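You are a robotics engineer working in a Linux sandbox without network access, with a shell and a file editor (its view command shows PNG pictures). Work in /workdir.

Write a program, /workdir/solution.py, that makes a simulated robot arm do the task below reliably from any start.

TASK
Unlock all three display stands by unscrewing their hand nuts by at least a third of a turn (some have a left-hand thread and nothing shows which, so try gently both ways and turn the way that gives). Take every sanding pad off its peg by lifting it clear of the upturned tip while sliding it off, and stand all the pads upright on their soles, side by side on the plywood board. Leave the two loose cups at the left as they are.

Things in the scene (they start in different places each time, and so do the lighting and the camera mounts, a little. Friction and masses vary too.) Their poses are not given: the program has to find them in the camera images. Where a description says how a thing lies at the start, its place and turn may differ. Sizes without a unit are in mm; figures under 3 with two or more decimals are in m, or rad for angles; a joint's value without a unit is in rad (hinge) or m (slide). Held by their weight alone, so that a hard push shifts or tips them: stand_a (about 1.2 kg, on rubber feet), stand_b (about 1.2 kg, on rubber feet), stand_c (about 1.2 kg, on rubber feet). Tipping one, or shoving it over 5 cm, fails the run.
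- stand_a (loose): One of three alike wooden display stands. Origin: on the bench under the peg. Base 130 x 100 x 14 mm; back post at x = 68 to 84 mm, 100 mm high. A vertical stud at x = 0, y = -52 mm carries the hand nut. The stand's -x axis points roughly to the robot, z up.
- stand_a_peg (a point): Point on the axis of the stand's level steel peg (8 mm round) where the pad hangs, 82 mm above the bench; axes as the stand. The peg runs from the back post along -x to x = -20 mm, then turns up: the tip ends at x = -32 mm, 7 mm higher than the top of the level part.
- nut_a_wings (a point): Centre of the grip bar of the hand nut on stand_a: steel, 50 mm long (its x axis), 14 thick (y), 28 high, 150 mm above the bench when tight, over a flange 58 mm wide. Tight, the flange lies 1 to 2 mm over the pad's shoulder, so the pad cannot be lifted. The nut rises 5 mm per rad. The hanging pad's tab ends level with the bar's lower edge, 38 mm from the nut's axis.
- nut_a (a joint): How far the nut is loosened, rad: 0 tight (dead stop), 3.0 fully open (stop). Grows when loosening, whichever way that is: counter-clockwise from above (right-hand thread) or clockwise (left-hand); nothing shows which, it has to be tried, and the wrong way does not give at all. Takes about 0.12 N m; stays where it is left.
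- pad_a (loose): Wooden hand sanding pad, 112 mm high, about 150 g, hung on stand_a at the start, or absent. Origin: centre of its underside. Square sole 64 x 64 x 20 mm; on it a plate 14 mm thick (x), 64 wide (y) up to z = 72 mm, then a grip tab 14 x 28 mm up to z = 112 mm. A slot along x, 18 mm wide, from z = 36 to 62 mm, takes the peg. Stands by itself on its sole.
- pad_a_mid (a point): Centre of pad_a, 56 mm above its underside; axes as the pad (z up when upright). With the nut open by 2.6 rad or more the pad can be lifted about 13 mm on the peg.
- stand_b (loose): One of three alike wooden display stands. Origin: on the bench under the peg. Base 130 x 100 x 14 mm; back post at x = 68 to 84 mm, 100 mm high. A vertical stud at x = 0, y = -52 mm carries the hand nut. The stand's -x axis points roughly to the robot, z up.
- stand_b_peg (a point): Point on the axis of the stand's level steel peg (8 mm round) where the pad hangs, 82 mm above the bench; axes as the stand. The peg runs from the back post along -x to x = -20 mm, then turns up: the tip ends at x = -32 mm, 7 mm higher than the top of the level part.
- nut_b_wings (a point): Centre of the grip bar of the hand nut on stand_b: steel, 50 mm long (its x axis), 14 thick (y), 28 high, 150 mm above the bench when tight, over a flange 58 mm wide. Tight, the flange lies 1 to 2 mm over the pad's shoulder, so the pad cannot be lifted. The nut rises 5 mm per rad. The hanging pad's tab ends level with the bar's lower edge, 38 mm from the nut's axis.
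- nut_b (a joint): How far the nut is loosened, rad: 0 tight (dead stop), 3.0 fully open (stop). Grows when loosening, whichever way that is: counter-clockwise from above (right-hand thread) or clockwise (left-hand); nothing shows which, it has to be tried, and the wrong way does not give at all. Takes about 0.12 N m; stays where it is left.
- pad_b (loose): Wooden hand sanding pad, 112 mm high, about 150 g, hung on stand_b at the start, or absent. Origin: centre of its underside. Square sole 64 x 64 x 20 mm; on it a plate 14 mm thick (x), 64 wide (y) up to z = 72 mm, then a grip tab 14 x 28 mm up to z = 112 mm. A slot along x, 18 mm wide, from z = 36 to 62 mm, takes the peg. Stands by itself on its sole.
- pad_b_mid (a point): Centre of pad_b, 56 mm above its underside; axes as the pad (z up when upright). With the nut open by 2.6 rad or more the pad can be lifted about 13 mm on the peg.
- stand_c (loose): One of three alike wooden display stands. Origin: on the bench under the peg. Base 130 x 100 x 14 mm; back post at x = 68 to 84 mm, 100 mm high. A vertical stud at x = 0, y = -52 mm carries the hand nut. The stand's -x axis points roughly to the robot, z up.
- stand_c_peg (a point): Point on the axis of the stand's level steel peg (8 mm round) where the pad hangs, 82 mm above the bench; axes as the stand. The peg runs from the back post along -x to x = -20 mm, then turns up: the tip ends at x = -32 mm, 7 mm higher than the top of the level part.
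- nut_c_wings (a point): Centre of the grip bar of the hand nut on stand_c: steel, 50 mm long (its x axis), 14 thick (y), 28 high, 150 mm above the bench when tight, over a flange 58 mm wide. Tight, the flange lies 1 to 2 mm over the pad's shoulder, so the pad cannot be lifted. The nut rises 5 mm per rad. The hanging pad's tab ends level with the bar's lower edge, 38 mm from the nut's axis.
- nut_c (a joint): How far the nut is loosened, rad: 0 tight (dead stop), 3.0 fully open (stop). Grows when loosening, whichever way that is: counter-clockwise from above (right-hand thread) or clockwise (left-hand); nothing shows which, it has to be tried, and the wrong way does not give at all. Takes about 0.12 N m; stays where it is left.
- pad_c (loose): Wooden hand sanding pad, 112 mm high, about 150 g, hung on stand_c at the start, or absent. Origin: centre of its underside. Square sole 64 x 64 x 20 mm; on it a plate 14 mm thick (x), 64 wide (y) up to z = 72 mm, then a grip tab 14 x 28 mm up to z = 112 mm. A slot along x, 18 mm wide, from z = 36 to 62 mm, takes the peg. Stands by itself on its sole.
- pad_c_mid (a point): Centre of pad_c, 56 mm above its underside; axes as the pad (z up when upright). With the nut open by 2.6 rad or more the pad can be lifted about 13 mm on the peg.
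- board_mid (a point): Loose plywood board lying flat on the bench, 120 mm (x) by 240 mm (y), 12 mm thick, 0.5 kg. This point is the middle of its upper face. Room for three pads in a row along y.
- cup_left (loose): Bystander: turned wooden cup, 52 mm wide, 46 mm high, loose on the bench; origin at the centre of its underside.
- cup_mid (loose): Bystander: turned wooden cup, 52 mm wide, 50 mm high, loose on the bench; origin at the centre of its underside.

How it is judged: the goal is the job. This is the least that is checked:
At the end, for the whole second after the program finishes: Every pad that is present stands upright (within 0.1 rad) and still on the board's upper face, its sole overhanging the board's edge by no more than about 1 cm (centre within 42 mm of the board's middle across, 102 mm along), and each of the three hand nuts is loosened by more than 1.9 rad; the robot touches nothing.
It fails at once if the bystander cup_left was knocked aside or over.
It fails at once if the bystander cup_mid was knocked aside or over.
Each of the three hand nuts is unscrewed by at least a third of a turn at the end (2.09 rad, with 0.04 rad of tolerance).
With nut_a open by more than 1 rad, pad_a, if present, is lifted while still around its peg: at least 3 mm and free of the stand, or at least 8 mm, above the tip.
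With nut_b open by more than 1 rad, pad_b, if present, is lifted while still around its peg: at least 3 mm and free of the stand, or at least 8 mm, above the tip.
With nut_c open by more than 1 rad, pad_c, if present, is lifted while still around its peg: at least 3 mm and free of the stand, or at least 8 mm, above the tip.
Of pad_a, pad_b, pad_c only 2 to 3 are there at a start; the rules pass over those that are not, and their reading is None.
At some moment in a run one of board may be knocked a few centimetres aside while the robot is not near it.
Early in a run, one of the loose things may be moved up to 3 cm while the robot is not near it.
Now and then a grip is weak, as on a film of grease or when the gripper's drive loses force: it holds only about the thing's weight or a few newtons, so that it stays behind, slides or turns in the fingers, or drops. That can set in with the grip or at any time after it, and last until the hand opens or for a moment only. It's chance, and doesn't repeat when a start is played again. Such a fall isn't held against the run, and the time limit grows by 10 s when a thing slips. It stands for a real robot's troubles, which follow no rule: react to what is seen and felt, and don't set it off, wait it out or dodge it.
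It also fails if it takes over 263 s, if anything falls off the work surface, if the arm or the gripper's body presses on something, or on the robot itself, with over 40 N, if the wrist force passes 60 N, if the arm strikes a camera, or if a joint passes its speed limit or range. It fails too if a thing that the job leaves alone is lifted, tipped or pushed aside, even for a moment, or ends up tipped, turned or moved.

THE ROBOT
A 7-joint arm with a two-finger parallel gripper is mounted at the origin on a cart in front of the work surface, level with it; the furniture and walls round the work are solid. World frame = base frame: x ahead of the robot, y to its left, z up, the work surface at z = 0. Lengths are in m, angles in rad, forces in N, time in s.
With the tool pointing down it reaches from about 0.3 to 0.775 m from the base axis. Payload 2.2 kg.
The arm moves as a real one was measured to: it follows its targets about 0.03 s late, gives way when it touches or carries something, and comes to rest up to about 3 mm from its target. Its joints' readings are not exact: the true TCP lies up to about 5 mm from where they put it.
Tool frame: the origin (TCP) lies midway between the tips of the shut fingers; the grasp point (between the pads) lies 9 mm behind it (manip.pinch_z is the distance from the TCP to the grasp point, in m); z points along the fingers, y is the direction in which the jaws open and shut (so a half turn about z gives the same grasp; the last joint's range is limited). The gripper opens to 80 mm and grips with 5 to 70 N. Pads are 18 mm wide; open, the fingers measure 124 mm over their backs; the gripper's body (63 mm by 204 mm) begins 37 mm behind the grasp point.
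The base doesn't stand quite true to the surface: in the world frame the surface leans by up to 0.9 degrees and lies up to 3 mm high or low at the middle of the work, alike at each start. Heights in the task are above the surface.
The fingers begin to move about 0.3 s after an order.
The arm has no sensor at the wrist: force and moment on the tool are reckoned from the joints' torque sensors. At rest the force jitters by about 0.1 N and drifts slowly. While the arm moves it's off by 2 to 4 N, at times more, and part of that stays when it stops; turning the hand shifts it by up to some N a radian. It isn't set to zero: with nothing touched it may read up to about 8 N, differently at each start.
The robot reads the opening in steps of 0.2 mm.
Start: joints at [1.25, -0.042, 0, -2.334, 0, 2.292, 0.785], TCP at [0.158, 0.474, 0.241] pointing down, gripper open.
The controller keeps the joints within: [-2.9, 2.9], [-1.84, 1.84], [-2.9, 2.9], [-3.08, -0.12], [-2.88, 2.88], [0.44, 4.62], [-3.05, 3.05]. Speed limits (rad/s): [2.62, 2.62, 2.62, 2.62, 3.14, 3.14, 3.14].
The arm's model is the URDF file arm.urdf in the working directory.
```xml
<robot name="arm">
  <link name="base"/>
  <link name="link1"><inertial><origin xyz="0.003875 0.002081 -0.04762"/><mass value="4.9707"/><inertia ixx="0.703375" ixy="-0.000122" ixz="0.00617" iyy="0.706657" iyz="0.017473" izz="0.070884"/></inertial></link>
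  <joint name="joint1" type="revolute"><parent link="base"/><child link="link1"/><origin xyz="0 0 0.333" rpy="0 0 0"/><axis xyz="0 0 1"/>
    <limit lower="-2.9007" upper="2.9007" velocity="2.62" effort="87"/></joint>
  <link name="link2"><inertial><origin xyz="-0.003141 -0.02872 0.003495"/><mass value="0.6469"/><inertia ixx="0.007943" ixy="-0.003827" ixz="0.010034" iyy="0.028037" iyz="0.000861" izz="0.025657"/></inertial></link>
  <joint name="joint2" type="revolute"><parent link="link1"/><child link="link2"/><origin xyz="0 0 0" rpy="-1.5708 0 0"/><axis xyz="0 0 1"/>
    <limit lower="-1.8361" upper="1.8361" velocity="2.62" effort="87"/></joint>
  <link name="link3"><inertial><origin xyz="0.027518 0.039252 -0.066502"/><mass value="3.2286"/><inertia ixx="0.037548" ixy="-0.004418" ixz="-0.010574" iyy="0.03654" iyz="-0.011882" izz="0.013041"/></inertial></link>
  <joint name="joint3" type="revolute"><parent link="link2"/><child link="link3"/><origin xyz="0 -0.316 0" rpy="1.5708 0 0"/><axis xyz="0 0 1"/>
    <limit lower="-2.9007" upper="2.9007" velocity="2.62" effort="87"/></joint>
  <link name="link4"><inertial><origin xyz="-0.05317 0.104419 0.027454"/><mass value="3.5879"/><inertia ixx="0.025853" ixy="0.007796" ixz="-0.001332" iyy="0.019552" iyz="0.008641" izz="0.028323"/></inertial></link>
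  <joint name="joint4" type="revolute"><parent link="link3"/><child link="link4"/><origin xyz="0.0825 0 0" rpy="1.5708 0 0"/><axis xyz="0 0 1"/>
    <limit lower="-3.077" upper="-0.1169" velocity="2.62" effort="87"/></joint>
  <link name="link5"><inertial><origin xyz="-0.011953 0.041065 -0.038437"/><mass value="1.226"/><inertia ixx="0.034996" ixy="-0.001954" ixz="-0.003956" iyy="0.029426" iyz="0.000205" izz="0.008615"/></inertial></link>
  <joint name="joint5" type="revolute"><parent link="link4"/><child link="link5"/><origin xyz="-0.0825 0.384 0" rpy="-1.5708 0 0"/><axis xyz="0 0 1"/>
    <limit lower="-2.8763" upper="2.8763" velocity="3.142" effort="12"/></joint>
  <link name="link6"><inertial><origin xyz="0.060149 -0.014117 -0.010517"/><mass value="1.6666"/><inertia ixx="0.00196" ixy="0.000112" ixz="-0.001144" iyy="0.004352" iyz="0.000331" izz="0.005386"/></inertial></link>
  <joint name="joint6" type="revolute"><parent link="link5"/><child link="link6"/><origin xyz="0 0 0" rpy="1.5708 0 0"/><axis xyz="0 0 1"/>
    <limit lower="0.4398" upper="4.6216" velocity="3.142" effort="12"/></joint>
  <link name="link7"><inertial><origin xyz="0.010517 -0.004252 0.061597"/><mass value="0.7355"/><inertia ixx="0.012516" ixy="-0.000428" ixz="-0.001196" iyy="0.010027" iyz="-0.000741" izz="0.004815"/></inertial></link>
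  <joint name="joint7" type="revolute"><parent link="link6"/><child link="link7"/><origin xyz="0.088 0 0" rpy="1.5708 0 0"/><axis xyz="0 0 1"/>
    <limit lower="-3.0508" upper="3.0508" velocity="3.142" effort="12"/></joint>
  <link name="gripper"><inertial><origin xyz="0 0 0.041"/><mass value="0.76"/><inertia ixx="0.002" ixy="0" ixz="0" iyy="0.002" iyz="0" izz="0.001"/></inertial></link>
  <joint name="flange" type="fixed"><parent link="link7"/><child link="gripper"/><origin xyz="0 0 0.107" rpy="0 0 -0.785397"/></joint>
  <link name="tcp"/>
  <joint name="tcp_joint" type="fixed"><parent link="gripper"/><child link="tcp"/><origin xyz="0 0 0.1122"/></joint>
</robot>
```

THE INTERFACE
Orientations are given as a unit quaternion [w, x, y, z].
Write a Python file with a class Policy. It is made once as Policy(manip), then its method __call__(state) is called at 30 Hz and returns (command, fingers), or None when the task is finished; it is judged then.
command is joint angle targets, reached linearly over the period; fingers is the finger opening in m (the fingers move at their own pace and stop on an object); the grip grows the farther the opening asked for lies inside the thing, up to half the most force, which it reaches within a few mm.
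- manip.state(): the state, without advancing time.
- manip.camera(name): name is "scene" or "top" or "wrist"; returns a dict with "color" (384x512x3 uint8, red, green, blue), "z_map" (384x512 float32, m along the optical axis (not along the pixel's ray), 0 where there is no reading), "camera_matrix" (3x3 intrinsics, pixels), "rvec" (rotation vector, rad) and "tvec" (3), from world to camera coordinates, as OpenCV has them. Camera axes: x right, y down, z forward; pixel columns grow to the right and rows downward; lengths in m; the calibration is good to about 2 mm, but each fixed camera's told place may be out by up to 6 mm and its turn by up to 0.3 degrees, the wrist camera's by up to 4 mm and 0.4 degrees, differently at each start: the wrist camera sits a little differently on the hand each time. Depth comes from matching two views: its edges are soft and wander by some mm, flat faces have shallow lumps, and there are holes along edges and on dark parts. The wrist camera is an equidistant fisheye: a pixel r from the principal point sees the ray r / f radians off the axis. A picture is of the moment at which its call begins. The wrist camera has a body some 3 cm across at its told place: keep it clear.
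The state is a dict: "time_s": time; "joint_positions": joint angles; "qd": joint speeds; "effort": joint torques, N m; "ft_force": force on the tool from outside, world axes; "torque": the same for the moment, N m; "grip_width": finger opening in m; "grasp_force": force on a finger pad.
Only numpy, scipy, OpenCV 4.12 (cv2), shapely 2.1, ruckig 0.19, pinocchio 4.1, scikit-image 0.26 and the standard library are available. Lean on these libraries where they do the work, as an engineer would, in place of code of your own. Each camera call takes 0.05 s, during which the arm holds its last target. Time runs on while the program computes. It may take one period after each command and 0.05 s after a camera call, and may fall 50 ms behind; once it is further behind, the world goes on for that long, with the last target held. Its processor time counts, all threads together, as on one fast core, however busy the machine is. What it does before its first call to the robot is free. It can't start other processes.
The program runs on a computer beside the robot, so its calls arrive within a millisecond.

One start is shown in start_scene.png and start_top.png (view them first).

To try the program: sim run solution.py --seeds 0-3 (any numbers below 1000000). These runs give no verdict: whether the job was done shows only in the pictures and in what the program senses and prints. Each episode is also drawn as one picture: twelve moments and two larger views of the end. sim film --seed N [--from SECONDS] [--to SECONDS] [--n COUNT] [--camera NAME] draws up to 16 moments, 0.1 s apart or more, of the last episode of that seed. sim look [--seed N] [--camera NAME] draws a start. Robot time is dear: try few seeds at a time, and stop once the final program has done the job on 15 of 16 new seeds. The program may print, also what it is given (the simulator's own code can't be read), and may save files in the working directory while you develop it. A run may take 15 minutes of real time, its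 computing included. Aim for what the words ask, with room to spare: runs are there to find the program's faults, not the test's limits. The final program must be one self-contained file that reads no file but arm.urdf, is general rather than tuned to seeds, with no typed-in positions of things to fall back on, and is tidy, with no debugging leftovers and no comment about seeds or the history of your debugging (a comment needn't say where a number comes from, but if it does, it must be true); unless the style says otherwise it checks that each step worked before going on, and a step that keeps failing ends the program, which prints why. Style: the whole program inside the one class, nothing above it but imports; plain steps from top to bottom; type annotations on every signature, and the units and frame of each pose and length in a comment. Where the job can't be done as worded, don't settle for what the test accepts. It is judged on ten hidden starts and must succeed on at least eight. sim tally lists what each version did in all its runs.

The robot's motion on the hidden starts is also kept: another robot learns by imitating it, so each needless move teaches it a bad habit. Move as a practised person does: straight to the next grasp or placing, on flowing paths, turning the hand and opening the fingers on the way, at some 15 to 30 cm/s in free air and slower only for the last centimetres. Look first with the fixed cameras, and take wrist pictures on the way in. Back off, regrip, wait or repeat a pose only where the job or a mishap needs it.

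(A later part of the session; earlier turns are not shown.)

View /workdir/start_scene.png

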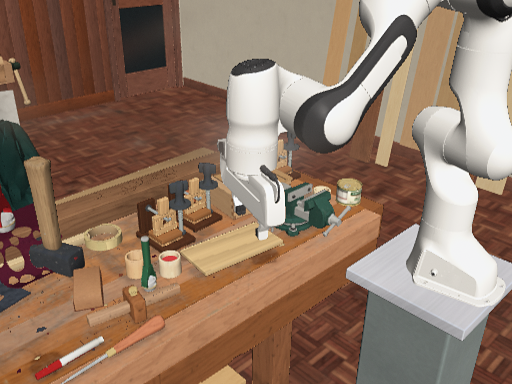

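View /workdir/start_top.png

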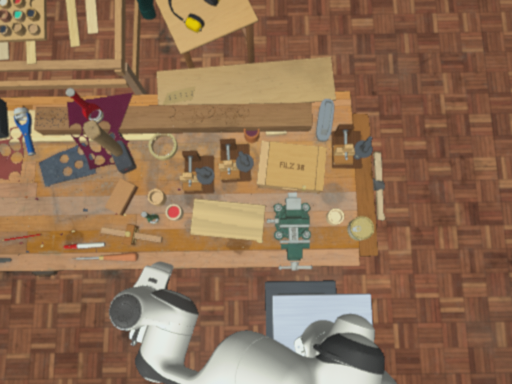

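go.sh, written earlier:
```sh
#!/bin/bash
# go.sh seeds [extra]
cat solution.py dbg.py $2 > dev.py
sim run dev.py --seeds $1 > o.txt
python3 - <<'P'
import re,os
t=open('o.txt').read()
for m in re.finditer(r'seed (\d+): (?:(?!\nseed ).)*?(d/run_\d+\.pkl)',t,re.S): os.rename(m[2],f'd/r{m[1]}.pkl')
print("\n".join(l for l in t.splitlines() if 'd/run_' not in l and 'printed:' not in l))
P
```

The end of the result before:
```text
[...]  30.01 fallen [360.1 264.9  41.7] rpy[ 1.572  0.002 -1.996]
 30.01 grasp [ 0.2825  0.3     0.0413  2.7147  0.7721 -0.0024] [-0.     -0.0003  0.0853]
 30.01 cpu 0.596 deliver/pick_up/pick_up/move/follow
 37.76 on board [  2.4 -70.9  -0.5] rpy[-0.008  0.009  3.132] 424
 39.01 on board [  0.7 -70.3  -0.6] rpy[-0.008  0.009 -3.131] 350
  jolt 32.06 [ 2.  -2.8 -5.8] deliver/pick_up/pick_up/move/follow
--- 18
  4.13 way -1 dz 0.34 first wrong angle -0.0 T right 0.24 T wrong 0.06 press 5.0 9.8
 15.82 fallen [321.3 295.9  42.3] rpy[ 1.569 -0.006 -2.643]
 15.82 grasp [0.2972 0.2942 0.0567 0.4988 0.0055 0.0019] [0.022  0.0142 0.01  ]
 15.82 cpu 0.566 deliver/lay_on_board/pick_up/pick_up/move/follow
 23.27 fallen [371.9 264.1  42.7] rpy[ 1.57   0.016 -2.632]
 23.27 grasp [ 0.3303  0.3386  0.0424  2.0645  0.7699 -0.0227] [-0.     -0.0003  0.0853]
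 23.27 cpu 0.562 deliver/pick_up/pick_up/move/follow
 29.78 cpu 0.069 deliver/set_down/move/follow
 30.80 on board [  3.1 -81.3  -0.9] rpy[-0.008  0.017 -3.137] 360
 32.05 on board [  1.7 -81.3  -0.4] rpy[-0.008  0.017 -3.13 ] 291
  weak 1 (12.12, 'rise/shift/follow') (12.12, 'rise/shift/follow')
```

```bash
cd /workdir; python3 - <<'E'
from ed import *
fn('_tick','''
    def _tick(self, pace: float = 1.0) -> tuple[np.ndarray, float]:
        """The command for the next period; the strokes slow down if a joint nears its speed limit."""
        for stroke in self.strokes:
            stroke.time += pace * self.PERIOD
        step = self._solve(self._pose_at(self._setpoint()), self.joints, 3)[0] - self.joints
        share = 1 / max(1, *np.abs(step) / (0.7 * self.PERIOD * self.model.velocityLimit))
        for stroke in self.strokes:
            stroke.time -= (1 - share) * pace * self.PERIOD
        self.strokes = [stroke for stroke in self.strokes if stroke.time < stroke.profile.duration]
        self.joints = self.joints + share * step
        return self.joints, self.fingers
''')
rep('''            for index, pose in enumerate(self.placed):''','''            self._see_board(cloud)
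            for index, pose in enumerate(self.placed):''')
rep('''(0, 1, 2, 5))
                if seen < 60''','''(0, 1, 2, 5))
                if seen < 120''')
s=open('solution.py').read().replace("            self.stands.append(","            print('tab',tab.sum(),end=' ');self.stands.append(").replace("        nuts = spots[","        print(sorted(map(int,scores))[-5:],end=' ');nuts = spots[");open('tmp_s.py','w').write(s)
E
sed 's/import solution,/import tmp_s as solution,/' off.py > c.py; python3 c.py | cut -c1-70; cat -n solution.py | sed 's/^ *//' | head -330
```

```bash
cd /workdir; sed -n '331,640p' solution.py; awk 'length>110{print FNR": "length}' solution.py | tr '\n' ' '; wc -l solution.py
```

```text
[0, 0, 420, 434, 439] tab 82 tab 72 tab 89 0 0.2 [-3.6  1.5 -1.9] [0.4
[0, 0, 360, 425, 430] tab 71 tab 0 tab 89 1 0.18 [-3.5 -2.6 -0.9] [0.3
[0, 0, 359, 369, 410] tab 64 tab 71 tab 96 2 0.18 [-5.3  0.5  0.4] [0.
[0, 0, 355, 387, 394] tab 0 tab 81 tab 87 3 0.16 [-1.6  0.5 -1.8] [0.3
[0, 0, 342, 409, 410] tab 0 tab 71 tab 71 4 0.17 [-1.6  0.3  3. ] [0.3
[0, 0, 358, 366, 367] tab 88 tab 0 tab 73 5 0.17 [-0.   1.2  2.2] [0.3
[0, 354, 378, 392] tab 84 tab 0 tab 97 6 0.17 [-2.2  1.5 -2.6] [0.4   
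[0, 0, 364, 387, 392] tab 56 tab 69 tab 0 7 0.17 [-2.3 -1.1 -0.6] [0.3
[0, 0, 370, 404, 427] tab 80 tab 60 tab 81 8 0.16 [-3.2 -1.4 -0.8] [0.
[0, 0, 332, 357, 363] tab 54 tab 0 tab 94 9 0.16 [-2.1  1.9 -1.3] [0.3
[0, 0, 316, 325, 337] tab 72 tab 70 tab 0 10 0.18 [-4.5 -2.3  1.7] [0.
[0, 0, 406, 411, 442] tab 70 tab 80 tab 76 11 0.17 [-5.3  1.   0.9] [0
[0, 0, 374, 389, 414] tab 64 tab 114 tab 100 12 0.21 [-0.4  0.  -2.8] 
[0, 0, 375, 405, 418] tab 76 tab 91 tab 85 13 0.18 [-2.   2.1 -2.1] [0
[0, 0, 426, 437, 437] tab 77 tab 63 tab 66 14 0.17 [-3.5  1.2 -1.3] [0
[0, 0, 338, 408, 425] tab 65 tab 80 tab 94 15 0.17 [-1.2 -3.2 -2.5] [0
[0, 0, 366, 381, 491] tab 90 tab 0 tab 81 16 0.17 [-4.1 -0.5 -2.2] [0.
[0, 0, 376, 417, 465] tab 70 tab 66 tab 0 17 0.17 [ 0.5 -0.5 -2.6] [0.
1	from collections import deque
2	from contextlib import suppress
3	from itertools import product
4	from operator import itemgetter
5	from types import SimpleNamespace
6	from typing import Any, Generator, Sequence
7	
8	import cv2
9	import numpy as np
10	import pinocchio as pin
11	import ruckig
12	import shapely
13	from scipy import ndimage
14	from scipy.optimize import least_squares
15	from scipy.spatial import cKDTree
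16	from skimage.feature import peak_local_max
17	
18	
19	class Policy:
20	    """Unscrews three hand nuts, unhooks the sanding pads and stands them on the board.
21	
22	    Units are m, rad, N and s throughout. Poses (pin.SE3) and points (N x 3) are in the world
23	    frame unless a comment names another; a height is measured from the bench. Steps that take
24	    time are generators which yield one command per period.
25	    """
26	
27	    PERIOD = 1 / 30  # s
28	    TRIES = 6  # of one step, before the program gives up
29	    SPEED = 0.28  # m/s, TCP in free air
30	    SPIN = 2.0  # rad/s, hand in free air
31	    WRIST_RANGE = 3.0  # rad, usable range of the last joint to either side
32	    OPEN = 0.042  # m, finger opening around a bar or a tab
33	    LOOK_Z = 0.215  # m, world z of the TCP for pictures of a stand; clears an open nut
34	    BAR_TOP = 0.164  # m, height of a tight nut's top
35	    NUT_LEAD = 0.005  # m of rise per rad
36	    FIRM = 15.0  # N on a finger pad; a grip below this has gone weak
37	    HANG_Z = 0.024  # m, height of a hanging pad's sole
38	    TAB_GRASP = 0.101  # m, pad frame z of the grasp point
39	    PITCH = 0.079  # m between neighbouring pads, board frame y
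40	
41	    # Shapes are rows of boxes: centre x, y, z and half sizes x, y, z, in m.
42	    PAD = np.array([  # pad frame: sole, plate, tab
43	        [0, 0, 0.010, 0.032, 0.032, 0.010],
44	        [0, 0, 0.046, 0.007, 0.032, 0.026],
45	        [0, 0, 0.092, 0.007, 0.014, 0.020]])
46	    PAD_ROOM = np.array([[0, 0, 0.100, 0.032, 0.032, 0.100]])  # pad frame: all above the sole
47	    STAND = np.array([  # stand frame: base, post, peg, stud, room of the nut
48	        [0.025, -0.016, 0.007, 0.065, 0.050, 0.007],
49	        [0.076, 0, 0.050, 0.008, 0.025, 0.050],
50	        [0.017, 0, 0.085, 0.051, 0.004, 0.007],
51	        [0, -0.052, 0.050, 0.008, 0.008, 0.050],
52	        [0, -0.052, 0.138, 0.027, 0.027, 0.041]])
53	    HAND = np.array([  # tool frame: open fingers, body, wrist, camera
54	        [0, 0.031, -0.023, 0.009, 0.010, 0.023],
55	        [0, -0.031, -0.023, 0.009, 0.010, 0.023],
56	        [0, 0, -0.086, 0.032, 0.102, 0.040],
57	        [0, 0, -0.206, 0.050, 0.050, 0.080],
58	        [0.074, -0.004, -0.092, 0.018, 0.020, 0.018]])
59	
60	    class Mishap(Exception):
61	        """A step went wrong in a way that another try may mend."""
62	
63	    def __init__(self, manip: Any) -> None:
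64	        self.model = pin.buildModelFromUrdf("arm.urdf")
65	        self.data = self.model.createData()
66	        self.tcp_frame = self.model.getFrameId("tcp")
67	        self.manip = manip
68	        self.state = manip.state()
69	        self.joints = np.array(self.state["joint_positions"])  # rad, last command
70	        self.goal = self._coordinates(self._tool())  # where the strokes under way end
71	        self.strokes = []
72	        self.fingers = 0.08  # m, opening asked for
73	        self.camera_shift = np.zeros(3)  # m, tool frame: error of the wrist camera's points
74	        self.free_torque = 0.0  # N m about world z, as read just before the last grip
75	        self.free_sag = np.zeros(3)  # m, world axes, likewise
76	        self.held = None  # pose of the gripped pad, tool frame
77	        self.board = None  # pose of the middle of the board's upper face
78	        self.stands = []
79	        self.placed = []  # poses of the pads on the board, board frame
80	        self.clutter = np.empty((0, 3))  # points on the things that the job leaves alone
81	        self.job = self._run()
82	
83	    def __call__(self, state: dict) -> tuple[np.ndarray, float] | None:
84	        self.state = state
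85	        try:
86	            return next(self.job, None)
87	        except (RuntimeError, self.Mishap) as reason:
88	            print(f"Giving up: {reason}.")
89	            return None
90	
91	    # ---------------------------------------------------------------- the job
92	
93	    def _run(self) -> Generator:
94	        self._calibrate_wrist_camera()
95	        self._survey()
96	        self.fingers = self.OPEN
97	
98	        # Empty stands are unlocked on the way out. The pads follow from right to left, so
99	        # that none has to pass those that already stand on the board.
100	        order = [stand for stand in reversed(self.stands) if not stand.has_pad]
101	        order += [stand for stand in self.stands if stand.has_pad]
102	        count = sum(stand.has_pad for stand in order)
103	        for stand in order:
104	            yield from self._unscrew(stand)
105	            if stand.has_pad:
106	                yield from self._deliver(stand, self._next_place(count), stand.pose.translation)
107	        yield from self._check_row()
108	        print(f"Done: three nuts open, {count} pads upright on the board.")
109	
110	    def _back_off(self, reason: Exception) -> Generator:
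111	        """After a mishap: stops, stops pressing, lets go and gets clear."""
112	        print(f"Trying again at {self.state['time_s']:.1f} s: {reason}.")
113	        self.held = None
114	        yield from self._stop(8)
115	        self._start_stroke(self.goal + np.r_[self._sag(), 0, 0, 0])
116	        yield from self._release()
117	        yield from self._withdraw()
118	
119	    # ---------------------------------------------------------------- the nuts
120	
121	    def _unscrew(self, stand: SimpleNamespace) -> Generator:
122	        """Opens a nut, taking a new grip if the wrist runs out of range or the bar slips."""
123	        aim, enough = (2.8, 2.45) if stand.has_pad else (2.5, 2.3)  # rad
124	        tight = None  # m, world z of the tight nut's top
125	        way = 0  # +1 loosens counter-clockwise from above, -1 clockwise
126	        for _ in range(self.TRIES):
127	            try:
128	                yield from self._move(self._bar_grasp(stand, self.LOOK_Z), blend=0.008)
129	                self._see_nut(stand, self._cloud("wrist"))
130	                tight = tight or stand.nut[2]
131	                self._check_opening(stand, stand.nut[2] - tight, 0.12)
132	                if stand.opened >= enough + 0.1:
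133	                    return
134	                yield from self._grasp(self._bar_grasp(stand, stand.nut[2] - 0.020, keep_side=True))
135	                start = self.goal.copy()  # hand coordinates
136	                if stand.opened < 0.3:
137	                    way = yield from self._find_way(-way)
138	                yield from self._turn(start, way, aim - stand.opened)
139	                stand.opened += way * (self.goal[3] - start[3])
140	                stand.nut[:2], stand.bar = (start[:2] + self.goal[:2]) / 2, self.goal[3]
141	                yield from self._release()
142	                stand.nut[2] = np.median(self._bar_face(stand, self._cloud("wrist"))[:, 2])
143	                self._check_opening(stand, stand.nut[2] - tight, 0.27)
144	                yield from self._rise(self.LOOK_Z, blend=0.032)
145	                if stand.opened >= enough:
146	                    return
147	            except self.Mishap as reason:
148	                stand.bar = self._setpoint()[3]
149	                yield from self._back_off(reason)
150	        raise RuntimeError("a nut does not come loose")
151	
152	    def _check_opening(self, stand: SimpleNamespace, rise: float, tolerance: float) -> None:
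153	        """Goes by the nut's rise (m) as seen if that belies the hand's turn by a tolerance (rad)."""
154	        if abs(rise / self.NUT_LEAD - stand.opened) > tolerance:
155	            stand.opened = max(rise / self.NUT_LEAD, 0.0)
156	
157	    def _bar_grasp(self, stand: SimpleNamespace, z: float, keep_side: bool = False) -> pin.SE3:
158	        """Tool pose on the nut's axis at world z, jaws across the bar, wrist near mid-range."""
159	        middle = np.arctan2(stand.nut[1], stand.nut[0]) + np.pi / 4
160	        near = self.goal[3] if keep_side else middle
161	        yaw = near + self._wrap(stand.bar - near, np.pi)
162	        return pin.SE3(pin.rpy.rpyToMatrix(np.pi, 0, yaw), np.r_[stand.nut[:2], z])
163	
164	    def _find_way(self, first: int) -> Generator[Any, None, int]:
165	        """Tries the gripped nut gently both ways; returns the one that gives, still turning.
166	
167	        Unless first names a way, the one that leaves the wrist more range is tried first.
168	        """
169	        # Bearing down steadies the stand, but it can still skid at little more than the nut's
170	        # own moment. The sure sign of a nut that gives is that it lifts the hand.
171	        with suppress(self.Mishap):
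172	            yield from self._shift([0, 0, -0.005], speed=0.06, blend=0.0006, push=14.0)
173	        first = first or (1 if self.joints[6] > 0 else -1)
174	        for way, angle, moment in ((first, 0.1, 0.45), (-first, 0.13, 0.9), (first, 0.13, 0.9)):  # rad, N m
175	            end = self.goal[3] + way * angle  # rad, hand yaw
176	            self._start_stroke(self.goal + [0, 0, 0, way * (angle + 0.04), 0, 0], spin=0.3)
177	            levels = []  # m, world z of the TCP
178	            while way * (end - self._setpoint()[3]) > 0:
179	                yield self._tick()
180	                levels.append(self._tool().translation[2])
181	                if -way * (self.state["torque"][2] - self.free_torque) > moment:
182	                    break
183	            else:
184	                if np.mean(levels[-2:]) - np.mean(levels[2:5]) > 0.00008:
185	                    return way
186	            yield from self._stop(0)
187	        raise self.Mishap("the nut gives neither way")
188	
189	    def _turn(self, start: np.ndarray, way: int, angle: float) -> Generator:
190	        """Screws the gripped nut up by an angle from the hand coordinates start, or to the wrist's limit."""
191	        wrist = self.joints[6] + self._setpoint()[3] - start[3]  # rad, last joint at start
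192	        angle = min(angle, self.WRIST_RANGE + way * wrist)
193	        self._start_stroke(np.r_[start[:3], self.goal[3:]], speed=0.05)
194	        self._start_stroke(start + angle * np.array([0, 0, self.NUT_LEAD, way, 0, 0]), spin=1.7)
195	        while self.strokes:
196	            yield self._tick()
197	            pull = self._sag() - self.free_sag  # m, world axes
198	            self.goal[:2] += 0.1 * pull[:2]  # the hand gives way towards the nut's true axis
199	            if pull[2] < -0.0014 or self.state["grip_width"] > 0.017:
200	                yield from self._stop(3)
201	                raise self.Mishap("the nut does not follow the hand")
202	
203	    # ---------------------------------------------------------------- the pads
204	
205	    def _next_place(self, count: int) -> float:
206	        """Board frame y (m) for the next of count pads; the row closes up if it began late."""
207	        if not self.placed:
208	            return -(count - 1) / 2 * self.PITCH
209	        last = self.placed[-1].translation[1]
210	        return last + np.clip((0.087 - last) / (count - len(self.placed)), 0.069, self.PITCH)
211	
212	    def _deliver(self, stand: SimpleNamespace | None, along: float, near: np.ndarray) -> Generator:
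213	        """Brings a pad from its stand, or from near a point, to board frame y = along."""
214	        for _ in range(self.TRIES):
215	            try:
216	                if stand is not None and stand.has_pad:
217	                    obstacles = yield from self._unhook(stand)
218	                else:
219	                    pad, cloud = yield from self._search(near)
220	                    if self._in_place(pad, along):
221	                        self.placed.append(self.board.inverse() * pad)
222	                        return
223	                    obstacles = self._obstacles(cloud, pad, None)
224	                    grip = self._choose_grip(pad, self._standing_grips(pad), obstacles, along)
225	                    if grip is None:
226	                        near = yield from self._lay_on_board(pad, obstacles, along)
227	                        continue
228	                    yield from self._pick_up(pad, grip)
229	                    self._see_held_pad(self._cloud("wrist"))
230	                yield from self._carry(self._place_for_held(along, obstacles), obstacles)
231	                yield from self._set_down(along, obstacles)
232	                return
233	            except self.Mishap as reason:
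234	                near = self._tool().translation
235	                yield from self._back_off(reason)
236	        raise RuntimeError("a pad could not be brought to the board")
237	
238	    def _unhook(self, stand: SimpleNamespace) -> Generator[Any, None, np.ndarray]:
239	        """Lifts a pad and slides it off its peg; returns the obstacle points around."""
240	        # Jaws along the peg; the hand leans a little away from the nut, camera on that side.
241	        grip = self._pinch(np.pi / 2, 0.1, [0, 0.003, self.TAB_GRASP])  # pad frame
242	        above = stand.pose * self._pose([0, 0, self.HANG_Z]) * grip * self._pose([0, 0, -0.08])
243	        yield from self._move(above, blend=0.005)
244	        cloud = self._cloud("wrist")
245	        pad = self._see_hanging_pad(stand, cloud)
246	        yield from self._grasp(pad * grip)
247	        self.held = self._tool().inverse() * pad
248	        if not self._see_board(cloud):
249	            self._see_board(self._cloud("top"))
250	
251	        # The slot clears the peg's tip from 7 mm of lift on; the flange ends the travel.
252	        lift = min(0.0135, self.NUT_LEAD * stand.opened)  # m
253	        x = stand.pose.actInv(pad.translation)[0]  # m, stand frame
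254	        yield from self._shift(np.array([0, 0, lift]), speed=0.06, blend=0)
255	        closer = self._cloud("wrist")
256	        self._see_held_pad(closer)
257	        lifted = (self._tool() * self.held).translation[2] - pad.translation[2]  # m
258	        if lifted < 0.008 or self.state["grasp_force"] < self.FIRM:
259	            yield from self._shift(np.array([0, 0, -max(lifted, 0)]), speed=0.06, blend=0.003)
260	            raise self.Mishap("the grip does not lift the pad firmly")
261	        if lifted < lift - 0.0025:
262	            yield from self._shift(np.array([0, 0, lift - lifted - 0.001]), speed=0.06, blend=0.002)
263	        yield from self._shift(stand.pose.rotation @ [-0.049 - x, 0, 0], 0.1, blend=0.045, push=8.0)
264	        self._see_board(closer)
265	        obstacles = self._obstacles(cloud, pad, stand)
266	        for command in self._follow(blend=0.03, push=8.0):  # so far the peg still catches the pad
267	            yield command
268	            if self.state["grasp_force"] < self.FIRM:
269	                yield from self._stop(1)
270	                raise self.Mishap("the grip has gone weak")
271	        yield from self._follow(blend=0.014, push=8.0)
272	        yield from self._leave_stand(stand, obstacles)
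273	        stand.has_pad = False
274	        return obstacles
275	
276	    def _leave_stand(self, stand: SimpleNamespace, obstacles: np.ndarray) -> Generator:
277	        """Draws the held pad's sole out from under the peg.
278	
279	        If something stands close in front, the pad swerves or tips its sole up to climb over it.
280	        """
281	        here = self._pose_at(self.goal) * self.held
282	        obstacles = self._within(obstacles, here.translation, 0.12)
283	        exits, scores = [], []
284	        # Stand frame: height and pitch of the sole, and its swerve.
285	        for (z, pitch), y in product(((0.050, 0), (0.063, 0), (0.077, 0.35)), np.linspace(-0.03, 0.03, 5)):
286	            exits.append(stand.pose * pin.SE3(pin.rpy.rpyToMatrix(0, pitch, 0), np.array([-0.081, y, z])))
287	            room = min(self._clearance(self.PAD_ROOM, pin.SE3.Interpolate(here, exits[-1], share), obstacles)
288	                       for share in (0.3, 0.6, 1.0))
289	            scores.append(min(room, 0.016) - 0.1 * (abs(y) + z))
290	        yield from self._move(exits[np.argmax(scores)] * self.held.inverse(), 0.15, blend=0.01, push=9.0)
291	
292	    def _carry(self, place: pin.SE3, obstacles: np.ndarray) -> Generator:
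293	        """Takes the held pad to just above a pose, no higher than the things between ask."""
294	        hover = self._pose([0, 0, 0.034]) * place
295	        target = hover * self.held.inverse()
296	        start = self._samples(self.PAD, self._pose_at(self.goal) * self.held)
297	        end = self._samples(self.PAD, hover)
298	        leaning = self.held.rotation[2, 2] > -0.9  # such a hand reaches out low beside the pad
299	        lane = shapely.MultiPoint(np.vstack([start, end])[:, :2]).convex_hull
300	        crossed = shapely.contains_xy(lane.buffer(0.1 if leaning else 0.01), obstacles[:, :2])
301	        climb = obstacles[crossed, 2].max(initial=0) + 0.025 - end[:, 2].min()  # m above the hover
302	        if climb > 0.012 or start[:, 2].min() < 0.04:
303	            over = self._pose([0, 0, max(climb, 0)]) * target
304	            rise = over.translation[2] - self.goal[2]  # m
305	            yield from self._rise(over.translation[2], blend=np.clip(0.6 * rise, 0.01, 0.04))
306	            yield from self._move(over, blend=0.045)
307	        yield from self._move(target, blend=0.004)
308	
309	    def _set_down(self, along: float, obstacles: np.ndarray) -> Generator:
310	        """Looks at board and grip once more, stands the pad down and sees that it stands."""
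311	        cloud = self._cloud("wrist")
312	        self._see_board(cloud)
313	        self._see_held_pad(cloud)
314	        place = self._place_for_held(along, obstacles)
315	        target = place * self.held.inverse()
316	        yield from self._line_up(self._pose([0, 0, 0.030]) * target)
317	        yield from self._move(self._pose([0, 0, -0.001]) * target, speed=0.08, blend=0.005, push=10.0)
318	        self.held, self.fingers = None, self.OPEN  # the fingers start to open as the pad lands
319	        with suppress(self.Mishap):  # over the last millimetres, resistance is the board
320	            yield from self._follow(push=5.0)
321	        yield from self._release()
322	        pad, seen = self._fit(self.PAD, place, self._cloud("wrist"), range(6))
323	        if seen < 60 or not self._stands_on_board(pad):
324	            raise self.Mishap("the pad does not stand on the board")
325	        self.placed.append(self.board.inverse() * pad)
326	        yield from self._withdraw()
327	
328	    def _place_for_held(self, along: float, obstacles: np.ndarray) -> pin.SE3:
329	        """Pose for the pad in the hand at board frame y = along."""
330	        place = self._choose_place(along, self.held, obstacles)[0]
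```

```text
        if place is None:
            raise self.Mishap("the board cannot be reached with this grip")
        return place

    def _choose_place(self, along: float, held: pin.SE3,
                      obstacles: np.ndarray) -> tuple[pin.SE3 | None, float]:
        """Pad pose in the row that leaves the hand room (None if out of reach), and that room (m)."""
        obstacles = self._within(np.vstack([obstacles, self._known_points(None)]), self.board.translation, 0.35)
        options = []
        # Board frame, m: the first pad may move up the row if something juts over the board's end.
        line = min(self.placed[-1].translation[0], 0) if self.placed else 0
        for x, dy in product((0, -0.01, -0.02), (0,) if self.placed else (0, 0.007, 0.014, 0.021, 0.028)):
            spot = self.board * self._pose([x, along + dy, 0])
            squeeze = 0 if self.placed else max(0.004 - self._clearance(self.PAD_ROOM, spot, obstacles), 0)
            for quarter in range(4):
                place = spot * self._pose([0, 0, 0], quarter * np.pi / 2)
                tool = place * held.inverse()
                twist = abs(self._coordinates(tool)[3] - self.goal[3])
                options.append((0.003 * twist + 0.1 * (abs(x - line) + dy) + squeeze, place, tool))
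        best, best_room, best_score = None, -np.inf, -np.inf
        for cost, place, tool in sorted(options, key=itemgetter(0)):
            if 0.012 - cost <= best_score:
                break
            room = min(self._hand_room(tool, obstacles, place.translation[2]), 0.012)
            if room - cost > best_score and self._reachable(tool):
                best, best_room, best_score = place, room, room - cost
        return best, best_room

    def _stands_on_board(self, pad: pin.SE3) -> bool:
        offset = np.abs(self.board.actInv(pad.translation))  # m, board frame
        return pad.rotation[2, 2] > np.cos(0.08) and bool(np.all(offset < [0.034, 0.094, 0.007]))

    def _in_place(self, pad: pin.SE3, along: float) -> bool:
        """Whether a pad stands squarely on the board at board frame y = along."""
        miss = self.board.actInv(pad.translation)[1] - along  # m
        askew = self._wrap(self._yaw(pad) - self._yaw(self.board), np.pi / 2)
        return self._stands_on_board(pad) and abs(miss) < 0.006 and abs(askew) < 0.15

    def _check_row(self) -> Generator:
        """Looks along the row as the hand comes to rest, and mends what has been upset."""
        for _ in range(self.TRIES):
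            yield from self._follow()
            cloud = self._cloud("wrist")
            self._see_board(cloud)
            for index, pose in enumerate(self.placed):
                pad, seen = self._fit(self.PAD, self.board * pose, cloud, (0, 1, 2, 5))
                if seen < 120 or not self._stands_on_board(pad):
                    break
            else:
                return
            along = self.placed.pop(index).translation[1]
            yield from self._deliver(None, along, pad.translation)
        raise RuntimeError("the pads do not stay on the board")

    # ---------------------------------------------------------------- a fallen pad

    def _search(self, near: np.ndarray) -> Generator[Any, None, tuple[pin.SE3, np.ndarray]]:
        """Looks down on where a pad fell, if need be from two sides; returns it and the points seen."""
        for yaw in (self.goal[3], self.goal[3] - 2.0):
            yield from self._move(self._pose_at(np.r_[near[:2], max(self.goal[2], 0.25), yaw, 0, 0]))
            cloud = self._cloud("wrist")
            self._see_board(cloud)
            pad = self._see_fallen_pad(cloud, near)
            if pad is not None:
                return pad, cloud
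        raise RuntimeError("a fallen pad is nowhere to be seen")

    def _pick_up(self, pad: pin.SE3, grip: pin.SE3) -> Generator:
        """Takes a grip (tool pose, pad frame) on a fallen pad and lifts it free."""
        before = pad * grip * self._pose([0, 0, -0.035])
        above = pin.SE3(before.rotation, np.r_[before.translation[:2], self.goal[2]])
        yield from self._move(above, blend=0.02)
        yield from self._move(before, blend=0.01)
        yield from self._grasp(pad * grip, speed=0.06)
        self.held = self._tool().inverse() * pad
        yield from self._shift([0, 0, 0.012], speed=0.08, blend=0.002, push=12.0)

        # From under a peg or a nut the pad has to be drawn out before it can rise.
        for stand in self.stands:
            x, y, z = self._samples(self.PAD, stand.pose.inverse() * pad).T  # stand frame
            under = (np.abs(x) < 0.04) & (np.abs(y + 0.038) < 0.045) & (z < 0.08)
            if under.any():
                out = stand.pose.rotation @ [-0.043 - x[under].max(), 0, 0]
                yield from self._shift(out, speed=0.1, blend=0.003, push=10.0)

    def _lay_on_board(self, pad: pin.SE3, obstacles: np.ndarray, along: float) -> Generator[Any, None, np.ndarray]:
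        """Lifts a hemmed-in pad out by its sole and lays it where it can be stood up; returns where."""
        edges = [self._pose([0, 0, 0.01], quarter * np.pi / 2) * pin.exp6(np.array([0, 0, 0, np.pi / 2, 0, 0]))
                 for quarter in range(4)]  # pad frame; z points from the sole's middle to an edge
        grips = [edge * self._pinch(yaw, lean, [aside, 0, 0.023])
                 for edge, asides in zip(edges, 2 * [(-0.022, 0.022), (0,)])  # beside the plate, if it is there
                 for aside, yaw, lean in product(asides, (0, np.pi), np.linspace(-0.6, 0.6, 5))]
        grips = [grip for grip in grips  # the fingers must miss the plate
                 if self._clearance(self.HAND[:2], grip, self._samples(self.PAD[1:2], self._pose([0, 0, 0.016]))) > 0.002]
        grip = self._choose_grip(pad, grips, obstacles, None)
        if grip is None:
            raise RuntimeError("a fallen pad lies where the hand cannot grip it")
        # Pad frame: the directions that point up when it lies on one of its four sides.
        ups = np.array([[0, 1, 0], [0, -1, 0], [0.965, 0, -0.262], [-0.965, 0, -0.262]])
        up = pad.rotation @ ups[np.argmax(ups @ pad.rotation[2])]
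        level = pin.Quaternion.FromTwoVectors(up, np.array([0, 0, 1.0])).matrix() @ pad.rotation
        lying = pin.SE3(level, level @ [0, 0, -0.05])  # with its middle at the world's origin
        z = 0.001 - self._samples(self.PAD, lying)[:, 2].min()  # m, board frame, like x and y
        turns = np.array([0, 1, -1, 2, -2, 3, -3, 4]) * np.pi / 4
        for x, y, turn in product((0, -0.03), (0, 0.06, -0.06), turns):
            lay = self.board * self._pose([x, y, z], turn) * lying
            if (self._clearance(self.PAD, lay, obstacles) > 0.012
                    and self._clearance(self.HAND, lay * grip, obstacles) > 0.005 and self._reachable(lay * grip)
                    and self._choose_grip(lay, self._standing_grips(lay), obstacles, along, 0.001) is not None):
                break
        else:
            raise RuntimeError("there is no room to turn a fallen pad upright")
        yield from self._pick_up(pad, grip)
        yield from self._carry(lay, obstacles)
        with suppress(self.Mishap):  # resistance is the board
            yield from self._move(lay * self.held.inverse(), speed=0.04, push=6.0)
        self.held = None
        yield from self._release()
        yield from self._withdraw()
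        return (lay * grip).translation

    def _standing_grips(self, pad: pin.SE3) -> list[pin.SE3]:
        """Tool poses (pad frame) on the tab or the plate's edges, which leave the sole free."""
        grips = []
        for quarter, lean in product(range(4), np.linspace(-1.2, 1.2, 13)):
            yaw = quarter * np.pi / 2
            sideways = np.array([np.cos(yaw), np.sin(yaw), 0])  # pad frame, along the jaws' faces
            raised = 0.006 * (pad.rotation[2] @ sideways) * sideways  # keeps the tips off the bench
            grips.append(self._pinch(yaw, lean, raised + [0, 0, self.TAB_GRASP - 0.012 * abs(lean)]))
            if quarter % 2 and abs(lean) > 0.5:
                grips.append(self._pinch(yaw, lean, 0.023 * np.sign(lean) * sideways + [0, 0, 0.06]))
        return grips

    def _choose_grip(self, pad: pin.SE3, grips: list[pin.SE3], obstacles: np.ndarray,
                     along: float | None, least: float = -0.002) -> pin.SE3 | None:
        """The grip (pad frame) with most room for the hand, if one has more than least (m).

        Unless along is None, the room for setting the pad down at that board frame y counts too.
        """
        floor = self._samples(self.PAD, pad)[:, 2].min()  # m, world z
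        options = []
        for grip in grips:
            tilt, lean = np.arccos(np.clip([-(pad * grip).rotation[2, 2], -grip.rotation[2, 2]], -1, 1))
            twist = abs(self._coordinates(pad * grip)[3] - self.goal[3])
            if tilt < 1.1:
                options.append((0.003 * (tilt ** 2 + lean ** 2) + 0.0005 * twist, grip))
        best, best_score = None, -np.inf
        for cost, grip in sorted(options, key=itemgetter(0)):
            if 0.008 - cost <= best_score:
                break
            tool = pad * grip
            path = [self._pose([0, 0, z]) * tool * self._pose([0, 0, -0.035]) for z in (0, 0.04, 0.08)]
            room = min(0.008, *(self._hand_room(pose, obstacles, floor) for pose in [tool] + path))
            if room > max(least, best_score + cost) and self._reachable(tool):
                if along is not None:
                    room = min(room, self._choose_place(along, grip.inverse(), obstacles)[1])
                if room > max(least, best_score + cost):
                    best, best_score = grip, room - cost
        return best

    def _pinch(self, yaw: float, lean: float, point: Sequence[float]) -> pin.SE3:
        """Tool pose that pinches a point, both in the pad frame, leaning about the jaws' axis."""
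        rotation = pin.rpy.rpyToMatrix(np.pi, lean, yaw)
        return pin.SE3(rotation, point + self.manip.pinch_z * rotation[:, 2])

    # ---------------------------------------------------------------- seeing

    def _cloud(self, name: str, with_hand: bool = False) -> np.ndarray:
        """Takes a picture and returns its points within the arm's reach.

        A wrist picture's points leave out soft edges and, as a rule, the hand.
        """
        picture = self.manip.camera(name)
        depth, matrix = picture["z_map"], picture["camera_matrix"]
        valid = depth > 0
        if name == "wrist":
            valid &= cv2.morphologyEx(depth, cv2.MORPH_GRADIENT, np.ones((3, 3))) < 0.05 * depth
            valid[::2, ::2] = valid[1::2, 1::2] = False
        rows, columns = np.nonzero(valid)
        rays = np.c_[(columns - matrix[0, 2]) / matrix[0, 0], (rows - matrix[1, 2]) / matrix[1, 1]]
        if name == "wrist":
            angle = np.maximum(np.hypot(*rays.T), 1e-9)
            rays *= (np.tan(angle) / angle)[:, None]
        points = np.c_[rays, np.ones(len(rays))] * depth[valid][:, None]  # camera frame
        points = (points - np.ravel(picture["tvec"])) @ cv2.Rodrigues(picture["rvec"])[0]
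        keep = (points[:, 2] > -0.04) & (np.hypot(points[:, 0], points[:, 1]) < 0.9)
        if name == "wrist" and not with_hand:
            tool = self._tool()
            points -= tool.rotation @ self.camera_shift
            x, y, z = self._apply(tool.inverse(), points).T  # tool frame
            beyond_jaw = np.abs(y) - self.state["grip_width"] / 2
            finger = (np.abs(x) < 0.016) & (beyond_jaw > -0.002) & (beyond_jaw < 0.03) & (z < 0.005)
            body = (np.abs(x) < 0.04) & (np.abs(y) < 0.11) & (z < -0.04)
            keep &= ~(finger | body)
        return points[keep]

    def _bench_z(self, cloud: np.ndarray) -> np.ndarray:
        """World z of the bench under each point, from a plane through the lowest level seen."""
        low = cloud[(cloud[:, 2] < 0.03) & (cloud[:, 0] > 0.2)][::11]
        if len(low) < 30:
            raise RuntimeError("the bench is not in view")
        design = np.c_[low[:, :2], np.ones(len(low))]
        plane = np.array([0, 0, np.percentile(low[:, 2], 25)])
        for _ in range(5):
            on = np.abs(low[:, 2] - design @ plane) < 0.004
            plane = np.linalg.lstsq(design[on], low[on, 2])[0]
        return cloud[:, :2] @ plane[:2] + plane[2]

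    def _calibrate_wrist_camera(self) -> None:
        """Finds how the camera sits on the hand from where it sees the fingers' 18 mm pads."""
        def commonest(values: np.ndarray) -> float:
            if len(values) < 20:
                raise RuntimeError("the wrist camera does not show the fingertips")
            close = np.abs(values - values[:, None]) < 0.0008
            return values[close[close.sum(axis=1).argmax()]].mean()

        points = self._apply(self._tool().inverse(), self._cloud("wrist", with_hand=True))
        shifts = []
        for side in (1, -1):
            corner = np.array([0.0088, side * self.state["grip_width"] / 2, -0.018])  # tool frame
            x, y, z = points[np.all(np.abs(points - corner + [0.008, 0, -0.008]) < 0.016, axis=1)].T
            flank = commonest(x)
            face = commonest(y[x < flank - 0.002])
            ledge = commonest(z[(x < flank - 0.002) & (np.abs(side * (y - face) - 0.004) < 0.002)])
            shifts.append([flank, face, ledge] - corner)
        self.camera_shift = np.mean(shifts, axis=0)

    def _survey(self) -> None:
        """Finds the stands (listed from right to left), the board and the clutter from above."""
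        cloud = np.vstack([self._cloud("top") for _ in range(2)])
        cloud[:, 2] -= self._bench_z(cloud)
        self._see_board(cloud)
        if self.board is None:
            raise RuntimeError("the board is not in view")
        raised = cloud[cloud[:, 2] > 0.027]
        tall = raised[raised[:, 2] > 0.08]

        # A nut is a patch at the bar's height with a flange around it and nothing above it.
        bars = tall[(tall[:, 2] > 0.143) & (tall[:, 2] < 0.18)]
        cell, corner = 0.005, np.array([-0.9, -0.9])  # m
        counts = ndimage.gaussian_filter(self._count(bars, corner, cell, 360), 1.5)
        spots = corner + cell * (peak_local_max(counts, 10, threshold_abs=0.3) + 0.5)
        scores = []
        for spot in spots:
            around = self._within(tall, spot, 0.045)[:, 2]
            clear = around.max() < 0.19 and 0.3 < np.hypot(*spot) < 0.78
            scores.append(clear * len(self._within(tall, spot, 0.028)))
        if np.sum(np.array(scores) > 200) < 3:
            raise RuntimeError("three stands are not in view")
        nuts = spots[np.argsort(scores)[-3:]]
        for spot in nuts[np.argsort(nuts[:, 1])]:
            centre, bar = self._outline(self._within(bars, spot, 0.03))
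            nut = np.r_[centre, self.BAR_TOP]
            pose = self._stand_pose(nut[:2], 0.0, tall)
            x, y, z = self._apply(pose.inverse(), tall).T  # stand frame
            tab = (np.abs(x) < 0.02) & (np.abs(y - 0.005) < 0.015) & (z > 0.105)
            self.stands.append(SimpleNamespace(
                pose=pose, nut=nut, bar=bar, opened=0.0, has_pad=bool(tab.sum() > 10)))
            raised = raised[self._distances(np.vstack([self.STAND, self.PAD_ROOM]), pose, raised) > 0.012]
        arm = shapely.LineString([(0, 0), self.goal[:2]]).buffer(0.17)
        self.clutter = self._thin(raised[~shapely.contains_xy(arm, raised[:, :2])], 0.006)

    def _stand_pose(self, nut: np.ndarray, bench: float, cloud: np.ndarray) -> pin.SE3:
        """Pose of the stand whose nut is at world x, y, on a bench at world z; its post gives the heading."""
        tops = self._within(cloud[np.abs(cloud[:, 2] - bench - 0.1) < 0.007], nut, 0.125)
        tops = self._thin(tops * [1, 1, 0] + [0, 0, bench + 0.1], 0.002)
        poses = [self._pose(np.r_[nut, bench], yaw) * self._pose([0, 0.052, 0])
                 for yaw in np.arange(-0.6, 0.61, 0.1)]
        patches = [tops[self._distances(self.STAND[1:2], pose, tops) < 0.008] for pose in poses]
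        post = max(patches, key=len)
        if len(post) < 10:
            raise RuntimeError("a stand's back post is not in view")
        dx, dy = self._outline(post)[0] - nut
        yaw = np.arctan2(dy, dx) - np.arctan2(0.052, 0.076)
        return self._pose(np.r_[nut, bench], yaw) * self._pose([0, 0.052, 0])

    def _see_nut(self, stand: SimpleNamespace, cloud: np.ndarray) -> None:
        """Updates the middle of the bar's top face, the bar's heading and the stand's place."""
        face = self._bar_face(stand, cloud)
        centre, stand.bar = self._outline(face)
        stand.pose = self._pose(np.r_[centre - stand.nut[:2], 0]) * stand.pose
        stand.nut = np.r_[centre, np.median(face[:, 2])]

    def _bar_face(self, stand: SimpleNamespace, cloud: np.ndarray) -> np.ndarray:
        """The points on the top face of a stand's nut."""
        high = cloud[np.abs(cloud[:, 2] - self.BAR_TOP - 0.007) < 0.02]
        bar = self._within(high, stand.nut, 0.055)
        if len(bar) < 100:
            raise RuntimeError("a nut is not where it was seen")
        bar = self._within(high, np.median(bar, axis=0), 0.04)
        return bar[bar[:, 2] > np.percentile(bar[:, 2], 85) - 0.003]

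    def _see_hanging_pad(self, stand: SimpleNamespace, cloud: np.ndarray) -> pin.SE3:
        """Updates the stand's pose and returns that of the pad on its peg."""
        bench = stand.nut[2] - self.BAR_TOP - self.NUT_LEAD * stand.opened  # m, world z
        stand.pose = self._stand_pose(stand.nut[:2], bench, cloud)
        high = cloud[np.abs(cloud[:, 2] - bench - 0.138) < 0.011]
        x, y, _ = self._apply(stand.pose.inverse(), high).T  # stand frame
        tab = high[(np.abs(x - 0.005) < 0.055) & (np.abs(y) < 0.021)]
        if len(tab) < 60:
            stand.has_pad = False
            raise self.Mishap("the pad is no longer on its peg")
        face = tab[tab[:, 2] > np.percentile(tab[:, 2], 80) - 0.003]
        origin = np.r_[self._outline(face)[0], np.median(face[:, 2]) - 0.112]
        return pin.SE3(stand.pose.rotation, origin)

    def _see_held_pad(self, cloud: np.ndarray) -> None:
        """Updates how the pad sits in the hand: it can slide down and swing between the jaws."""
        tool = self._tool()
        cloud = self._thin(self._within(cloud, (tool * self.held).act(np.array([0, 0, 0.05])), 0.08), 0.003)
338: 112 416: 115 418: 111 421: 112 424: 122 438: 113 439: 112 644: 113 648: 114 678: 118 995 solution.py
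```

```bash
cd /workdir; python3 - <<'E'
from ed import *
fn('_lay_on_board','''
    def _lay_on_board(self, pad: pin.SE3, obstacles: np.ndarray,
                      along: float) -> Generator[Any, None, np.ndarray]:
        """Lifts a hemmed-in pad out by its sole and lays it on the board; returns where."""
        grip = self._choose_grip(pad, self._sole_grips(), obstacles, None)
        if grip is None:
            raise RuntimeError("a fallen pad lies where the hand cannot grip it")
        lay = self._choose_lay(pad, grip, obstacles, along)
        yield from self._pick_up(pad, grip)
        yield from self._carry(lay, obstacles)
        with suppress(self.Mishap):  # resistance is the board
            yield from self._move(lay * self.held.inverse(), speed=0.04, push=6.0)
        self.held = None
        yield from self._release()
        yield from self._withdraw()
        return (lay * grip).translation

    def _choose_lay(self, pad: pin.SE3, grip: pin.SE3, obstacles: np.ndarray, along: float) -> pin.SE3:
        """Pose for a pad lying on the board from which it can be stood at board frame y = along."""
        # Pad frame: the directions that point up when it lies on one of its four sides.
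        ups = np.array([[0, 1, 0], [0, -1, 0], [0.965, 0, -0.262], [-0.965, 0, -0.262]])
        up = pad.rotation @ ups[np.argmax(ups @ pad.rotation[2])]
        level = pin.Quaternion.FromTwoVectors(up, np.array([0, 0, 1.0])).matrix() @ pad.rotation
        lying = pin.SE3(level, level @ [0, 0, -0.05])  # with its middle at the world's origin
        z = 0.001 - self._samples(self.PAD, lying)[:, 2].min()  # m, board frame, like x and y
        turns = np.array([0, 1, -1, 2, -2, 3, -3, 4]) * np.pi / 4
        for x, y, turn in product((0, -0.03), (0, 0.06, -0.06), turns):
            lay = self.board * self._pose([x, y, z], turn) * lying
            if (self._clearance(self.PAD, lay, obstacles) < 0.012
                    or self._clearance(self.HAND, lay * grip, obstacles) < 0.005
                    or not self._reachable(lay * grip)):
                continue
            if self._choose_grip(lay, self._standing_grips(lay), obstacles, along, 0.001) is not None:
                return lay
        raise RuntimeError("there is no room to turn a fallen pad upright")

    def _sole_grips(self) -> list[pin.SE3]:
        """Tool poses (pad frame) across the sole's four edges, with the fingers clear of the plate."""
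        plate = self._samples(self.PAD[1:2], self._pose([0, 0, 0.016]))  # pad frame, at finger height
        outward = pin.SE3(pin.rpy.rpyToMatrix(np.pi / 2, 0, 0), np.array([0, 0, 0.01]))
        grips = [self._pose([0, 0, 0], quarter * np.pi / 2) * outward * self._pinch(yaw, lean, [x, 0, 0.023])
                 for quarter, yaw, lean, x
                 in product(range(4), (0, np.pi), np.linspace(-0.6, 0.6, 5), (0, -0.022, 0.022))]
        return [grip for grip in grips if self._clearance(self.HAND[:2], grip, plate) > 0.002]
''')
rep('''        obstacles = self._within(np.vstack([obstacles, self._known_points(None)]), self.board.translation, 0.35)
''','''        obstacles = np.vstack([obstacles, self._known_points(None)])
        obstacles = self._within(obstacles, self.board.translation, 0.35)
''')
rep('''        if climb > 0.012 or''','''        if abs(self._coordinates(target)[3] - self.goal[3]) > 0.5:
            climb = max(climb, 0.025)  # the turning hand's body has to pass over the nuts
        if climb > 0.012 or''')
rep('''        swings = [(0, 0), (0, 0.12), (0, -0.12), (0, 0.26), (0, -0.26), (0.15, 0), (-0.15, 0)]  # about tool x, y
''','''        # Guesses: slid down (m, world z) and swung (rad, about tool x and y).
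        swings = [(0, 0), (0, 0.12), (0, -0.12), (0, 0.26), (0, -0.26), (0.15, 0), (-0.15, 0)]
''')
rep('''< -0.002) for guess in guesses])''','''< -0.002)
                          for guess in guesses])''')
rep('''            guess = pin.SE3(pin.rpy.rpyToMatrix(roll, pitch, yaw), middle - [0, 0, 0.01]) * self._pose([0, 0, -0.035])
''','''            rotation = pin.rpy.rpyToMatrix(roll, pitch, yaw)
            guess = pin.SE3(rotation, middle - [0, 0, 0.01] - 0.035 * rotation[:, 2])
''')
rep('''        self.stands = []
''','''        # Of each stand: pose, nut (middle of the bar's top), bar (its world yaw), opened (rad), has_pad.
        self.stands = []
''')
rep('''# where the strokes under way end
        self.strokes = []''','''# hand coordinates where the strokes end
        self.strokes = []  # straight moves under way; they add up''')
rep('''    frame unless a comment names another; a height is measured from the bench. Steps that take
    time are generators which yield one command per period.''','''    frame unless a comment names another; a height is measured from the bench. The pad, stand and
    board frames are those of the task. Steps that take time are generators which yield one
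    command per period.''')
rep('''    def _stands_on_board(self, pad: pin.SE3) -> bool:
''','''    def _stands_on_board(self, pad: pin.SE3) -> bool:
        """Whether a pad at this pose is upright, with its sole on the board."""
''')
rep('''    def _known_points(self, own: SimpleNamespace | None) -> np.ndarray:
''','''    def _known_points(self, own: SimpleNamespace | None) -> np.ndarray:
        """Points on the placed pads and on the stands other than own."""
''')
rep('''        return points @ pose.rotation.T''','''        """Points (m) given in a pose's own frame, in the frame the pose is given in."""
        return points @ pose.rotation.T''')
rep('''        return pin.SE3(pin.rpy.rpyToMatrix(0, 0, float''','''        """An upright pose from a position (m) and a yaw (rad), in the caller's frame."""
        return pin.SE3(pin.rpy.rpyToMatrix(0, 0, float''')
rep('''        return np.arctan2(pose.rotation[1, 0]''','''        """Heading (rad) of a pose's x axis."""
        return np.arctan2(pose.rotation[1, 0]''')
rep('''        return (angle + period''','''        """The angle (rad) brought to within half a period of zero."""
        return (angle + period''')
rep("def _shift(self, offset: np.ndarray,","def _shift(self, offset: Sequence[float],")
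rep("self._shift(np.array([0, 0, lift]),","self._shift([0, 0, lift],");rep("np.array([0, 0, -max(lifted, 0)])","[0, 0, -max(lifted, 0)]");rep("np.array([0, 0, lift - lifted - 0.001])","[0, 0, lift - lifted - 0.001]")
rep('''        yield from self._shift(stand.pose.rotation @ [-0.049''','''
        # At stand frame x = -0.049 m the plate is past the tip.
        yield from self._shift(stand.pose.rotation @ [-0.049''')
rep('''        for way, angle, moment in ((first, 0.1, 0.45), (-first, 0.13, 0.9), (first, 0.13, 0.9)):  # rad, N m''','''
        # A try ends after its angle (rad) or when the moment against it passes its limit (N m).
        for way, angle, moment in ((first, 0.1, 0.45), (-first, 0.13, 0.9), (first, 0.13, 0.9)):''')
E
awk 'length>110' solution.py; python3 b.py | grep -v direct; ./go.sh 100-103; python3 su.py 100 101 102 103 | grep -v 'min pull'
```

```text
seed 100: ran (50.07 s, 0.18 s of it while the program computed)
  peaks (forces smoothed over 0.04 s; joint_speed as a share of its limit): {'wrist_N': 11.85, 'joint_speed': 0.64}
    Done: three nuts open, 2 pads upright on the board.
seed 101: ran (53.77 s, 0.08 s of it while the program computed)
  peaks (forces smoothed over 0.04 s; joint_speed as a share of its limit): {'wrist_N': 11.58, 'joint_speed': 0.64}
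    Done: three nuts open, 3 pads upright on the board.
seed 102: ran (36.88 s, 0.08 s of it while the program computed)
  peaks (forces smoothed over 0.04 s; joint_speed as a share of its limit): {'wrist_N': 12.53, 'joint_speed': 0.7}
    Done: three nuts open, 2 pads upright on the board.
seed 103: ran (1.52 s, 0.07 s of it while the program computed)
  peaks (forces smoothed over 0.04 s; joint_speed as a share of its limit): {'wrist_N': 0.03, 'joint_speed': 0.0}
    Giving up: a stand's back post is not in view.
seed 100 drawn, picture: /workdir/pics/film_54_100.png
seed 101 drawn, picture: /workdir/pics/film_54_101.png
seed 102 drawn, picture: /workdir/pics/film_54_102.png
4 run
--- 100
  4.60 way -1 dz 0.33 second wrong angle -0.044 T right 0.22 T wrong -0.61 press 5.0 12.2
 16.07 way 1 dz 0.38 second wrong angle -0.104 T right 0.13 T wrong -0.3 press 5.0 9.6
 34.55 way -1 dz 0.35 second wrong angle -0.044 T right 0.23 T wrong -0.53 press 5.0 10.8
 48.63 cpu 0.069 
 48.63 on board [  3.3 -39.6   0.2] rpy[-0.    -0.002 -0.016] 347
 48.63 on board [ 1.9 39.6  0.1] rpy[ 0.003 -0.    -0.016] 444
--- 101
  5.55 way 1 dz 0.43 second wrong angle -0.034 T right 0.55 T wrong -0.49 press 5.0 11.5
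 24.30 way -1 dz 0.3 second wrong angle -0.044 T right 0.26 T wrong -0.69 press 5.0 10.1
 41.90 way -1 dz 0.32 first wrong angle -0.0 T right 0.15 T wrong -0.12 press 5.0 11.6
 52.42 on board [  2.4 -80.9   0.4] rpy[-0.003 -0.002 -0.016] 500
 52.42 on board [0.6 0.7 0.1] rpy[-0.002 -0.009 -0.013] 363
 52.42 on board [ 1.2 78.8 -0.2] rpy[-0.002  0.004  0.01 ] 426
--- 102
  5.72 way -1 dz 0.17 second wrong angle -0.104 T right 0.18 T wrong -0.25 press 5.0 11.2
 12.85 way 1 dz 0.38 second wrong angle -0.054 T right 0.19 T wrong -0.53 press 5.0 10.8
 25.68 way -1 dz 0.31 first wrong angle -0.0 T right 0.18 T wrong -0.1 press 5.0 10.3
 35.53 on board [ -0.5 -39.    0.1] rpy[ 0.    -0.001 -0.002] 369
 35.53 on board [ 2.  38.3  0.2] rpy[-0.003 -0.006 -0.006] 422
--- 103

Traceback (most recent call last):
  File "/workdir/b.py", line 18, in <module>
    try: next(gen);L=gen.gi_frame.f_locals;res=f"relay y{L['y']} tab->{L['lay'].rotation[:,2]}"
                                                         ~^^^^^
KeyError: "local variable ''y'' is not defined"
```

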